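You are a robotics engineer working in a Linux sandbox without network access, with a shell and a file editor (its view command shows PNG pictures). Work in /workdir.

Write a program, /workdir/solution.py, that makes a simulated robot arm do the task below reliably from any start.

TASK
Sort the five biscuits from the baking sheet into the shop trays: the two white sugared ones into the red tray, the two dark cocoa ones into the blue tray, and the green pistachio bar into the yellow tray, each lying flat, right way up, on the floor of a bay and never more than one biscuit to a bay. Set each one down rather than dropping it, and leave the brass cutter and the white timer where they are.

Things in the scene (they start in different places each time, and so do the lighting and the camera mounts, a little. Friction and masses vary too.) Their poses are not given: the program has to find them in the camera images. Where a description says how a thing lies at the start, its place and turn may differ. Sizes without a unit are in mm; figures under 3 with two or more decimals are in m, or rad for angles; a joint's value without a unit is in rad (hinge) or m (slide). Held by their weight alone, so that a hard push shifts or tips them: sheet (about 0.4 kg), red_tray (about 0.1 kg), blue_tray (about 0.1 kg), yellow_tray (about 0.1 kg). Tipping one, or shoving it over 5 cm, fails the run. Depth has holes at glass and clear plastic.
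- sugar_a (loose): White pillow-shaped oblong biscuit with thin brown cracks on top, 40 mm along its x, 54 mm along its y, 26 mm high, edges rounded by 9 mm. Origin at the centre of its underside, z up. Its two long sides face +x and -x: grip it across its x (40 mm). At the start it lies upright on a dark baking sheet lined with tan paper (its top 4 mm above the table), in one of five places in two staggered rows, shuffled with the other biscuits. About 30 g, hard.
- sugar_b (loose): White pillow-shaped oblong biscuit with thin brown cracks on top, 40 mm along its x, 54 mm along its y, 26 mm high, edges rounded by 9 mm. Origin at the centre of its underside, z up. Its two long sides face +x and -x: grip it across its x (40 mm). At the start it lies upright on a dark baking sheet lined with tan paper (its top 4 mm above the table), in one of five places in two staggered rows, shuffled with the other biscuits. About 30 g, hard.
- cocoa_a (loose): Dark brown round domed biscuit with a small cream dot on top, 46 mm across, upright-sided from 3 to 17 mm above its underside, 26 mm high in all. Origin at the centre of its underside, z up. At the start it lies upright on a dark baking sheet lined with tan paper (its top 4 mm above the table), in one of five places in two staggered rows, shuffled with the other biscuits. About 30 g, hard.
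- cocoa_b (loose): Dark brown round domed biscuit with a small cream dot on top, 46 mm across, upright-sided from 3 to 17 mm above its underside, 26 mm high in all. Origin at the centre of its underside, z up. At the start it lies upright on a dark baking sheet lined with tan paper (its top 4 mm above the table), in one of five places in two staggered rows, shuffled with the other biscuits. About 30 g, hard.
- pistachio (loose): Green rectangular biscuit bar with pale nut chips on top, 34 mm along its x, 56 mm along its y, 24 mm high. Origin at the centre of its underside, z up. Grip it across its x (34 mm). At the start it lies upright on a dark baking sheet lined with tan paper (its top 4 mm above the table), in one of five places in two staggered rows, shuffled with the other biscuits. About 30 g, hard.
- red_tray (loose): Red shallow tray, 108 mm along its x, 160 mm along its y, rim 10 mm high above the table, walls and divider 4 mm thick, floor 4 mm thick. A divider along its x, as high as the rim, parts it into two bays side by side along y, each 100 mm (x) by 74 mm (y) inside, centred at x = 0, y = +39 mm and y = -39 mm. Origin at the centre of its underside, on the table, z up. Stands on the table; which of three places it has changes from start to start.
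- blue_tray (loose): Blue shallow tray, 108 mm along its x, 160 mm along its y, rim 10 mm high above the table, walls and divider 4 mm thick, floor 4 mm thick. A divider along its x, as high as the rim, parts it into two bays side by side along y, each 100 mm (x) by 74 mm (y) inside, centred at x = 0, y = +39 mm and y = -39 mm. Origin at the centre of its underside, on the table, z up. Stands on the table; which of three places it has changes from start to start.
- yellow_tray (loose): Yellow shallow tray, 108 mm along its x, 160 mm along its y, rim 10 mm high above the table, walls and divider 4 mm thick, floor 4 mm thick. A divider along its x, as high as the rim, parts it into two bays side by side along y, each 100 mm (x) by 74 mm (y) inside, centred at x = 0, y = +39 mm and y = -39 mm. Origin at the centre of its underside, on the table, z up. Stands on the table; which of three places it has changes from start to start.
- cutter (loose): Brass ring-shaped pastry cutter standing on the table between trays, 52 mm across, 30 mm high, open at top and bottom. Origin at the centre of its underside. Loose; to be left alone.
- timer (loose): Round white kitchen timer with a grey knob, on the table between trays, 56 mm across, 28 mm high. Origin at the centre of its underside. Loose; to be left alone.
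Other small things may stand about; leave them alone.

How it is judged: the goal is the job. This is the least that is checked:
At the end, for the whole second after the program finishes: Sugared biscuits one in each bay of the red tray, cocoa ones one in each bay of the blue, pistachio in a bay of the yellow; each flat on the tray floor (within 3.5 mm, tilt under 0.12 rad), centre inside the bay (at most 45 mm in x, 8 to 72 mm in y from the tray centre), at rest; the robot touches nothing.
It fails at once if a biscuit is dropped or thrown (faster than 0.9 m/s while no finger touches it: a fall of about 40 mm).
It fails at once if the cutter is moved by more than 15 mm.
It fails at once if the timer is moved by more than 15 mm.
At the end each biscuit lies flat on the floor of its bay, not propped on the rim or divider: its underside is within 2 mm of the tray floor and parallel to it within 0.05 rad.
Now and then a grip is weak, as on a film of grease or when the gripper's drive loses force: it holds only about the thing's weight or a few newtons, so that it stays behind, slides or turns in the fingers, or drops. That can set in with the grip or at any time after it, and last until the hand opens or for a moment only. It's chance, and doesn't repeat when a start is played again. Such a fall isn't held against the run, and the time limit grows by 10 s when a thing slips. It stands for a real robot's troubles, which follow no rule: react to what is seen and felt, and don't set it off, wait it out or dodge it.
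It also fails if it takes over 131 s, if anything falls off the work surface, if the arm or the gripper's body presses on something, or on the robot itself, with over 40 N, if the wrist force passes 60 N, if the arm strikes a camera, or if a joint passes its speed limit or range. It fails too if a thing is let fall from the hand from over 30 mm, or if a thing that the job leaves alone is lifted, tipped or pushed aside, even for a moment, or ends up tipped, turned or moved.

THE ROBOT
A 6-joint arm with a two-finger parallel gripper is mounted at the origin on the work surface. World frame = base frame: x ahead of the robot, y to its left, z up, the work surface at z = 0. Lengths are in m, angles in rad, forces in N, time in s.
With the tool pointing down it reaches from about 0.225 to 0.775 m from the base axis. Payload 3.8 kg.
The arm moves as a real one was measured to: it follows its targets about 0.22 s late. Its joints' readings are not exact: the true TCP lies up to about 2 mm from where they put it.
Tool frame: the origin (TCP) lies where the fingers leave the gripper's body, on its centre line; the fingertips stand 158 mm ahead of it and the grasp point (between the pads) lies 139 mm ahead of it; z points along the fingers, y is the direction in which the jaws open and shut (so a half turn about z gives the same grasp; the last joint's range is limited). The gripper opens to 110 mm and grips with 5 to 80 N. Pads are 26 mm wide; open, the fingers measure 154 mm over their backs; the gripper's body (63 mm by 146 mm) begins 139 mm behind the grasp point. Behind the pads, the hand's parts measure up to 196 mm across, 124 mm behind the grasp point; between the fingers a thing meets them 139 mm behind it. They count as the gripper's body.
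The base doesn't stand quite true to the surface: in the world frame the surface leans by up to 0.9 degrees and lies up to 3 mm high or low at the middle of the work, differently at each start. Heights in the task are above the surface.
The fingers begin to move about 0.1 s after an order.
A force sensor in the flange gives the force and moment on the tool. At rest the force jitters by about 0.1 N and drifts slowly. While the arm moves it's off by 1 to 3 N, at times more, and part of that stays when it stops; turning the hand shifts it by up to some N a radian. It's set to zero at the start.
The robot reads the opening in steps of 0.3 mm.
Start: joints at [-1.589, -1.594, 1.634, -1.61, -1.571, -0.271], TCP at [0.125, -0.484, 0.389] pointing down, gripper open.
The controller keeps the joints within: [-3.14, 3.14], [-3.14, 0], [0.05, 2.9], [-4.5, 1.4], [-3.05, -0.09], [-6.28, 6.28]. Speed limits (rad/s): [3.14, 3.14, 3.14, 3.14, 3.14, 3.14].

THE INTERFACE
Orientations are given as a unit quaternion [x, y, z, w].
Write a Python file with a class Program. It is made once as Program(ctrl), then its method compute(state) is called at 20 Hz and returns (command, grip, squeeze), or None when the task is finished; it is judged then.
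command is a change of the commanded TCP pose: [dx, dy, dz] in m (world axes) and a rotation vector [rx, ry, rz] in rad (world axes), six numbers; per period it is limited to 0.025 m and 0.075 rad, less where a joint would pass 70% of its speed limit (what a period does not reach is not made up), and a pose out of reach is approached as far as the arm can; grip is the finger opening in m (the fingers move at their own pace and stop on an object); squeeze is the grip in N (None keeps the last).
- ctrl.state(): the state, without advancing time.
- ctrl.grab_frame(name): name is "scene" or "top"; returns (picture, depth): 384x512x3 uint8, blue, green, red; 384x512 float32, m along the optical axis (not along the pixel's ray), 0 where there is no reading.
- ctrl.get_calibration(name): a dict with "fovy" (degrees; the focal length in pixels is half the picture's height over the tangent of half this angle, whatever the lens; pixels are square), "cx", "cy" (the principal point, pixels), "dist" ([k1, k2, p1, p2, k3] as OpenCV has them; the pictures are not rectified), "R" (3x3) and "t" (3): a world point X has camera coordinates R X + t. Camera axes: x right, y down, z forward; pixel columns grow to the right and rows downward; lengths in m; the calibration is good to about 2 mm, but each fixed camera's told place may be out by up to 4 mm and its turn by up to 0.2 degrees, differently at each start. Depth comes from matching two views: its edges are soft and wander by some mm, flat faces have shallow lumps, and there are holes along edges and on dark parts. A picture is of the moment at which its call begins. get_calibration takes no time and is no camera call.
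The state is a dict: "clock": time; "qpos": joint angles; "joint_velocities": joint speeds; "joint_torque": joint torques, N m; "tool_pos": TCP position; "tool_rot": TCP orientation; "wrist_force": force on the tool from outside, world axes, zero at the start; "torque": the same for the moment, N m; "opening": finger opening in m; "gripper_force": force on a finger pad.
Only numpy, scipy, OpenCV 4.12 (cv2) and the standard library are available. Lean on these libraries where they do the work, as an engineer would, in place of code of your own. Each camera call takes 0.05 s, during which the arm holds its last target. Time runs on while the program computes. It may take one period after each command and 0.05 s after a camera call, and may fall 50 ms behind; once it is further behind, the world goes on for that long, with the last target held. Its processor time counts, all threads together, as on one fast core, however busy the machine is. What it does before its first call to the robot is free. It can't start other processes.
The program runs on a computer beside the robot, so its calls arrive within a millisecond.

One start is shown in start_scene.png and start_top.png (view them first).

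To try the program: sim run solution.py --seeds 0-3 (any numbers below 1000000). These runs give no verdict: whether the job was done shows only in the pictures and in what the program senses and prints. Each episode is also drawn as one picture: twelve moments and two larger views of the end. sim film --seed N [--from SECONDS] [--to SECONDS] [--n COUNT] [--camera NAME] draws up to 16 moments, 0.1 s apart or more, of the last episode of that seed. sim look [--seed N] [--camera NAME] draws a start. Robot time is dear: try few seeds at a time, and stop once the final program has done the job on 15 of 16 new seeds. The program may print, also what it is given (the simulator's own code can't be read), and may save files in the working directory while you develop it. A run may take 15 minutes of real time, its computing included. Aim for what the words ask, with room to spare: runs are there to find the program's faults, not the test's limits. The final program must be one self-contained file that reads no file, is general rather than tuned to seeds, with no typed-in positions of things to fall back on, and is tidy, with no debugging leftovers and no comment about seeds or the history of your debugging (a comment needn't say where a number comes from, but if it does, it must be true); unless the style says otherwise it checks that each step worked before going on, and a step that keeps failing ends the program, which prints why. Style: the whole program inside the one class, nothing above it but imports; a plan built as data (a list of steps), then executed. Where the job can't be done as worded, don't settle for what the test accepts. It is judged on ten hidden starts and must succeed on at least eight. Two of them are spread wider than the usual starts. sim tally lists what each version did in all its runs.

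View /workdir/start_scene.png

View /workdir/start_top.png

```bash
cd /workdir; ls -la; sim --help; sim run --help; sim look --help; nproc; python3 -c "import cv2,scipy;print(cv2.__version__,scipy.__version__)"; python3 -c "import matplotlib"
```

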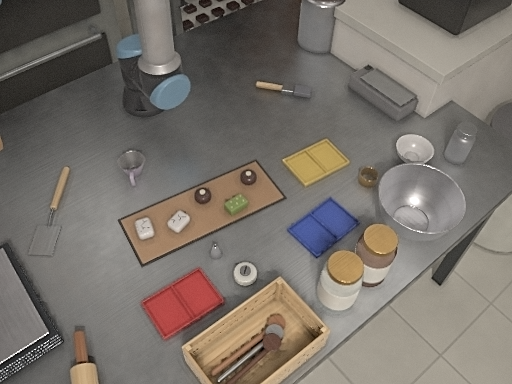

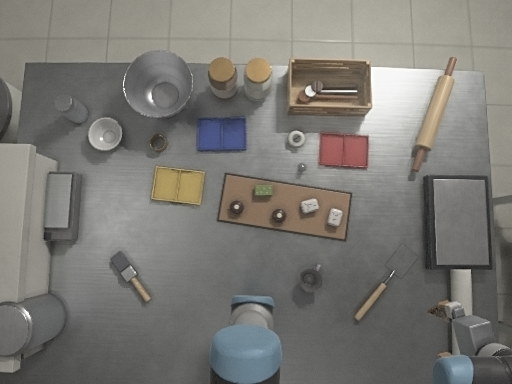

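```text
total 536
drwxr-xr-x  3 agent agent   4096 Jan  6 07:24 .
drwxr-xr-x 23 root  root    4096 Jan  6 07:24 ..
drwxr-xr-x  2 agent agent   4096 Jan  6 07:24 pics
-rw-r--r--  1 agent agent 289513 Jan  1  1970 start_scene.png
-rw-r--r--  1 agent agent 243802 Jan  1  1970 start_top.png
usage: sim [-h] {run,look,film,tally} ...

positional arguments:
  {run,look,film,tally}

options:
  -h, --help            show this help message and exit
usage: sim run [-h] [--seeds SEEDS] [--film] program

positional arguments:
  program

options:
  -h, --help     show this help message and exit
  --seeds SEEDS
  --film
usage: sim look [-h] [--seed SEED] [--camera CAMERA]

options:
  -h, --help       show this help message and exit
  --seed SEED
  --camera CAMERA
4
4.12.0 1.16.1
Traceback (most recent call last):
  File "<string>", line 1, in <module>
    import matplotlib
ModuleNotFoundError: No module named 'matplotlib'
```

```bash
cd /workdir; mkdir -p data; cat > cap.py <<'E'
import numpy as np, pickle, time, os
class Program:
    def __init__(s, ctrl): s.c=ctrl
    def compute(s, st):
        d={'st':st}
        for n in('scene','top'):
            d[n]=[s.c.grab_frame(n) for _ in range(3)]; d[n+'_cal']=s.c.get_calibration(n)
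        k=len(os.listdir('/workdir/data'))
        pickle.dump(d,open(f'/workdir/data/{k}.pkl','wb'))
        print(k,st,d['scene_cal'],d['top_cal'])
        return None
E
time sim run cap.py --seeds 0-0; ls data pics; sim tally
```

```text
seed 0: ran (1.6 s)
  peaks (forces smoothed over 0.04 s; joint_speed as a share of its limit): {'wrist_N': 0.03, 'joint_speed': 0.0}
  printed:
    0 {'clock': 0.0, 'qpos': array([-1.589304, -1.594308,  1.633812, -1.610304, -1.5708  , -0.27132 ]), 'joint_velocities': array([ 0.00103406, -0.00040574, -0.00134131, -0.0009862 , -0.00046454,
           -0.00046761]), 'joint_torque': array([-1.14390605e-01, -2.31698726e+01, -2.45945351e+01, -2.84471534e+00,
            3.51909831e-04,  3.22491764e-03]), 'tool_pos': array([ 0.12506168, -0.48410068,  0.38890136]), 'tool_rot': array([ 6.12320228e-01,  7.90609852e-01, -2.57012375e-06, -3.75075708e-07]), 'wrist_force': array([0., 0., 0.]), 'torque': array([-3.01709311e-05, -4.24514640e-04,  2.56793321e-04]), 'gripper_force': 0.0, 'opening': 0.11056799999999999} {'fovy': 42.93984208345533, 'cx': 251.34056115356216, 'cy': 191.9091349879432, 'dist': array([-0.11892046,  0.        ,  0.        ,  0.        ,  0.        ]), 'R': array([[ 0.64538327,  0.76379277,  0.0100517 ],
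           [ 0.60266818, -0.50106415, -0.62106826],
           [-0.4693309 ,  0.40688491, -0.78369202]]), 't': array([-0.3310918 , -0.30097995,  1.57811317])} {'fovy': 52.51401823104018, 'cx': 256.9931353178913, 'cy': 189.4442386786775, 'dist': array([-0.05754007,  0.        ,  0.        ,  0.        ,  0.        ]), 'R': array([[ 0.01243707, -0.99989081, -0.00797983],
           [-0.99115704, -0.01127327, -0.13221438],
           [ 0.13210998,  0.00955362, -0.99118902]]), 't': array([-0.01334013,  0.53203017,  1.21521714])}
1 run
data:
0.pkl

pics:
version 1, cap.py: 1 runs, on seeds 0; peak wrist force 0 N, highest fall 0 mm, largest shift of a thing to be left alone 0 mm
The program as it stands hasn't run.

real	0m11.457s
user	0m0.051s
sys	0m0.004s
```

```bash
cd /workdir; sim run cap.py --seeds 1-7 | grep -v '^ '; cat > v.py <<'E'
import pickle,cv2,numpy as np
D=[pickle.load(open(f'data/{k}.pkl','rb')) for k in range(8)]
for n in('top','scene'):
    ims=[d[n][0][0] for d in D]
    cv2.imwrite(f'all_{n}.png',np.vstack([np.hstack(ims[i:i+3]) if i<6 else np.hstack(ims[6:]+[ims[0]*0]) for i in (0,3,6)]))
for d in D:
    for n in('top','scene'):
        c=d[n+'_cal'];print(n,(-c['R'].T@c['t']).round(3),c['fovy'],c['dist'][0])
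E
python3 v.py
```

View /workdir/all_top.png

View /workdir/all_scene.png

```text
seed 1: ran (1.6 s)
seed 2: ran (1.6 s)
seed 3: ran (1.6 s)
seed 4: ran (1.6 s)
seed 5: ran (1.6 s)
seed 6: ran (1.6 s)
seed 7: ran (1.6 s)
7 run
top [ 0.367 -0.019  1.275] 52.51401823104018 -0.05754007353479119
scene [ 1.136 -0.54   1.053] 42.93984208345533 -0.11892045916326492
top [ 0.361 -0.029  1.253] 52.51401823104018 -0.05754007353479119
scene [ 1.106 -0.518  1.047] 42.93984208345533 -0.11892045916326492
top [0.384 0.013 1.257] 52.51401823104018 -0.05754007353479119
scene [ 1.132 -0.51   1.05 ] 42.93984208345533 -0.11892045916326492
top [ 0.396 -0.014  1.285] 52.51401823104018 -0.05754007353479119
scene [ 1.158 -0.513  1.044] 42.93984208345533 -0.11892045916326492
top [ 0.375 -0.025  1.283] 52.51401823104018 -0.05754007353479119
scene [ 1.109 -0.512  1.056] 42.93984208345533 -0.11892045916326492
top [ 0.372 -0.025  1.286] 52.51401823104018 -0.05754007353479119
scene [ 1.147 -0.525  1.045] 42.93984208345533 -0.11892045916326492
top [ 0.377 -0.008  1.257] 52.51401823104018 -0.05754007353479119
scene [ 1.148 -0.508  1.055] 42.93984208345533 -0.11892045916326492
top [ 0.345 -0.024  1.264] 52.51401823104018 -0.05754007353479119
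scene [ 1.104 -0.539  1.031] 42.93984208345533 -0.11892045916326492
```

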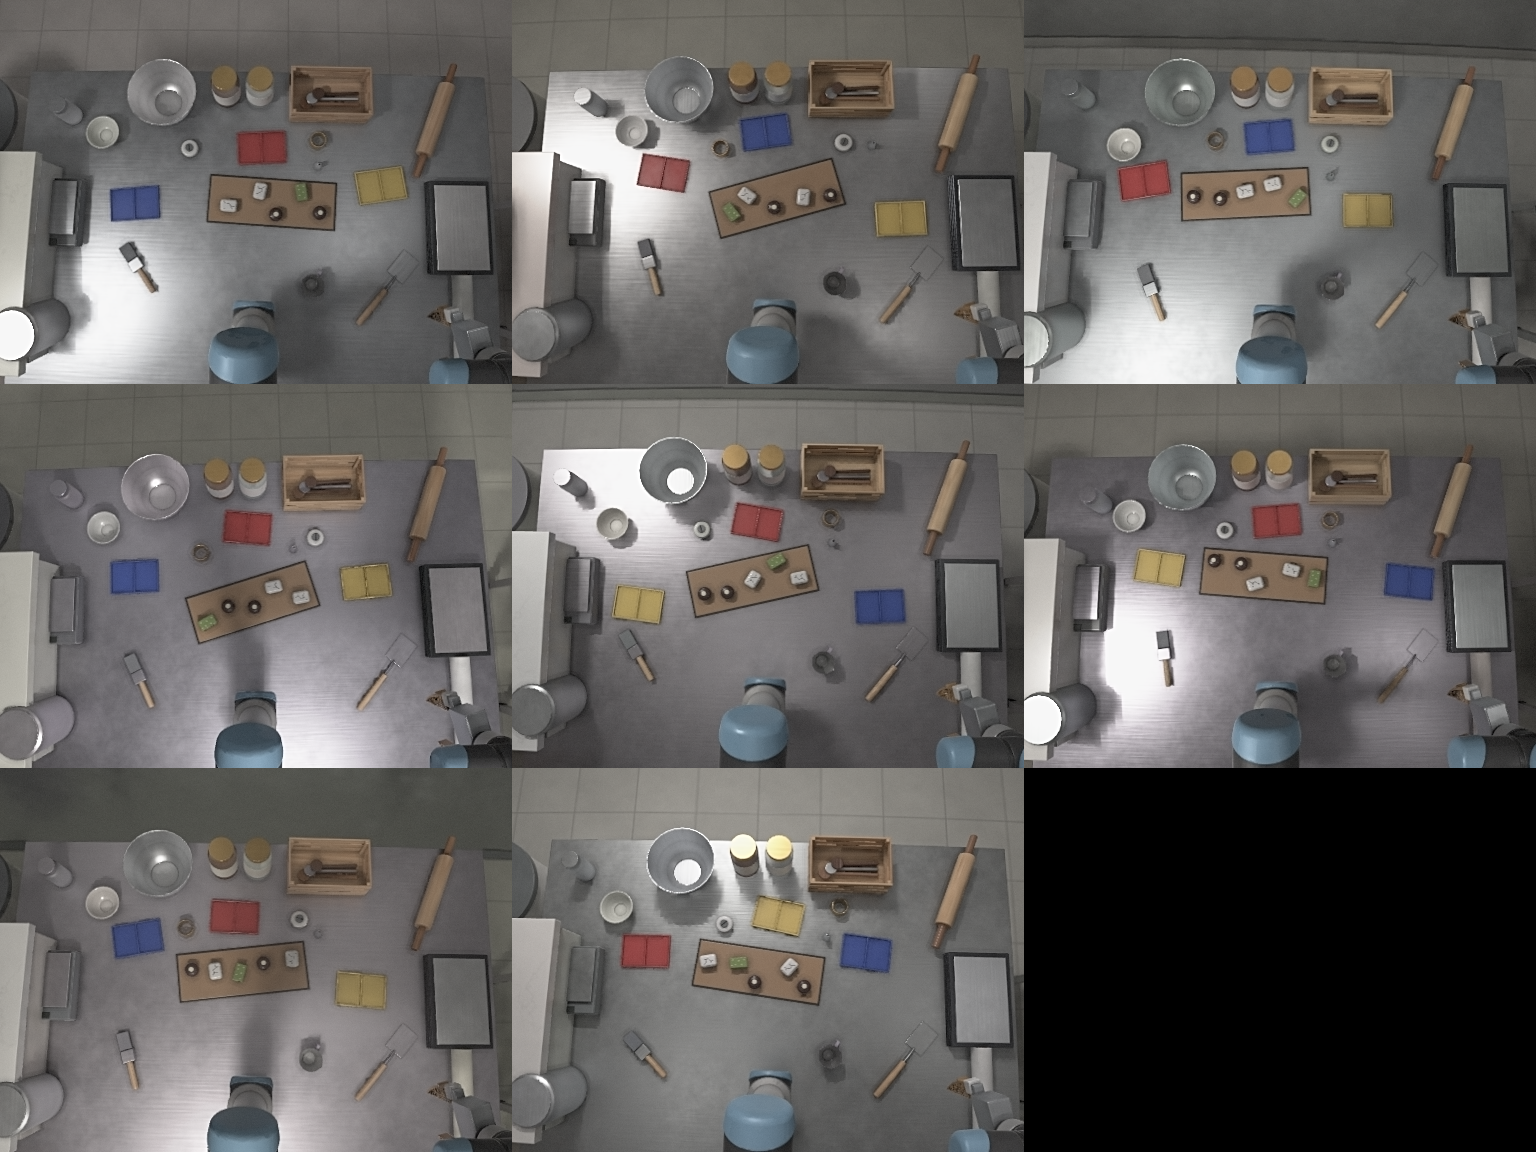

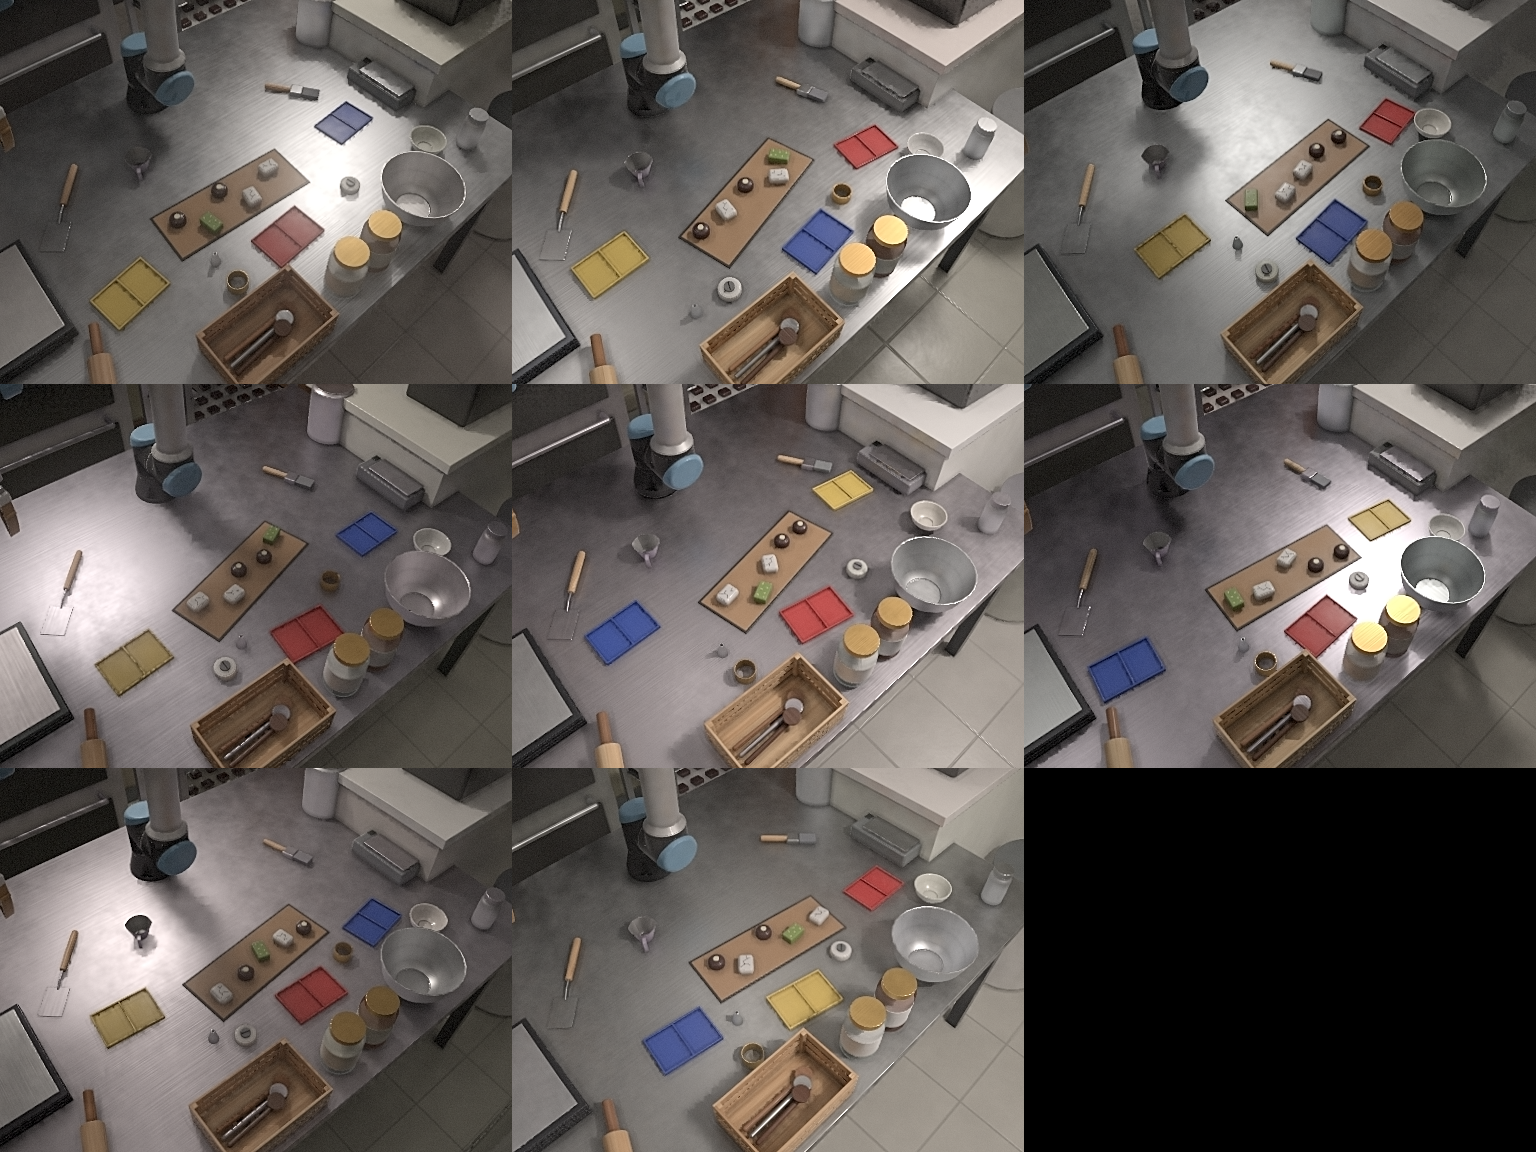

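```bash
cd /workdir; cat > v2.py <<'E'
import pickle,cv2,numpy as np,sys
D=[pickle.load(open(f'data/{k}.pkl','rb')) for k in range(8)]
def K(c):
    f=192/np.tan(np.radians(c['fovy'])/2);return np.array([[f,0,c['cx']],[0,f,c['cy']],[0,0,1]])
def cloud(c,dep):
    u,v=np.meshgrid(np.arange(512.),np.arange(384.))
    n=cv2.undistortPoints(np.stack([u,v],-1).reshape(-1,1,2),K(c),c['dist']).reshape(384,512,2)
    P=np.dstack([n*dep[...,None],dep]);return (P-c['t'])@c['R']
def ortho(c,img,z,res=.001):
    X,Y=np.meshgrid(np.arange(.85,.25,-res),np.arange(.55,-.55,-res),indexing='ij')
    P=np.dstack([X,Y,X*0+z]).reshape(-1,3)
    uv=cv2.projectPoints(P,cv2.Rodrigues(c['R'])[0],c['t'],K(c),c['dist'])[0].reshape(*X.shape,2).astype('f4')
    return cv2.remap(img,uv,None,cv2.INTER_CUBIC if img.ndim==3 else cv2.INTER_NEAREST)
if __name__=='__main__':
  k=int(sys.argv[1]);d=D[k];rows=[]
  for n in('top','scene'):
    c=d[n+'_cal'];im,dep=d[n][0];P=cloud(c,dep)
    m=(dep>0)&(abs(P[...,2])<.015)&(P[...,0]>.2)&(P[...,0]<.8)&(abs(P[...,1])<.5)
    for i in range(5):
        A=np.c_[P[m][:,:2]-[.5,0],np.ones(m.sum())];w=np.linalg.lstsq(A,P[m][:,2],rcond=None)[0]
        h=P[...,2]-((P[...,:2]-[.5,0])@w[:2]+w[2]);m&=abs(h)<max(2.5*h[m].std(),.002)
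    print(n,w,h[m].std(), np.std((d[n][0][1]-d[n][1][1])[m&(d[n][1][1]>0)]), np.std(d[n][0][0].astype(float)-d[n][1][0]))
    hc=cv2.applyColorMap(np.clip((h+.008)/.045*255,0,255).astype('u1'),cv2.COLORMAP_TURBO);hc[dep==0]=0
    rows.append(np.hstack([ortho(c,im,.02),ortho(c,hc,.02)]))
  cv2.imwrite('o.png',np.vstack(rows))
E
for k in 0 1 2 3 4 5 6 7; do python3 v2.py $k; done; python3 v2.py 5
```

View /workdir/o.png

```text
top [-0.00095442  0.00667335  0.00374823] 0.003226625109937025 0.003702189 2.200666812228466
scene [0.0003133  0.00937761 0.00871022] 0.0029469869987897796 0.0040633637 3.3978753589194612
top [0.00465602 0.01157706 0.00154257] 0.0031812823939728137 0.0036538304 2.1786915794259967
scene [0.0031861  0.01313657 0.00151858] 0.0031968066786682596 0.0039682584 2.8907203976063354
top [-0.00980151  0.00291768 -0.00327765] 0.0031017123012351683 0.0036674782 2.1684344820100354
scene [-0.00792014  0.00193687 -0.00347793] 0.0029911408373162946 0.0040252586 3.3406155940490256
top [-0.00838606 -0.00195239  0.00350237] 0.0031087325930418863 0.0037555876 2.147695386666294
scene [-0.00975252 -0.00245872  0.00707871] 0.003045662373775403 0.0040403935 3.3910983170210525
top [0.01326045 0.00155466 0.00348433] 0.003169992294747231 0.0037477717 2.1916588524053235
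scene [ 0.01800863  0.00409869 -0.00188757] 0.0031884139848012043 0.004041294 2.812048514991708
top [ 0.00155468  0.01288701 -0.00298748] 0.0031512638471175632 0.0037946054 2.1971079634602235
scene [ 0.00229023  0.01192466 -0.00081883] 0.0031968512331665934 0.0041140737 3.3216325777188995
top [-0.00720718  0.00077305  0.00144317] 0.003071542952813283 0.0036587997 2.193634410560841
scene [-0.00693407  0.00444926  0.00801101] 0.002922746548323792 0.004025446 3.420445040175763
top [0.01127584 0.01152492 0.00162378] 0.0030664129993465063 0.0036595417 2.109411251304309
scene [0.00824844 0.01347768 0.00139541] 0.003145725423691415 0.003977861 2.8269847829780597
top [ 0.00155468  0.01288701 -0.00298748] 0.0031512638471175632 0.0037946054 2.1971079634602235
scene [ 0.00229023  0.01192466 -0.00081883] 0.0031968512331665934 0.0041140737 3.3216325777188995
```

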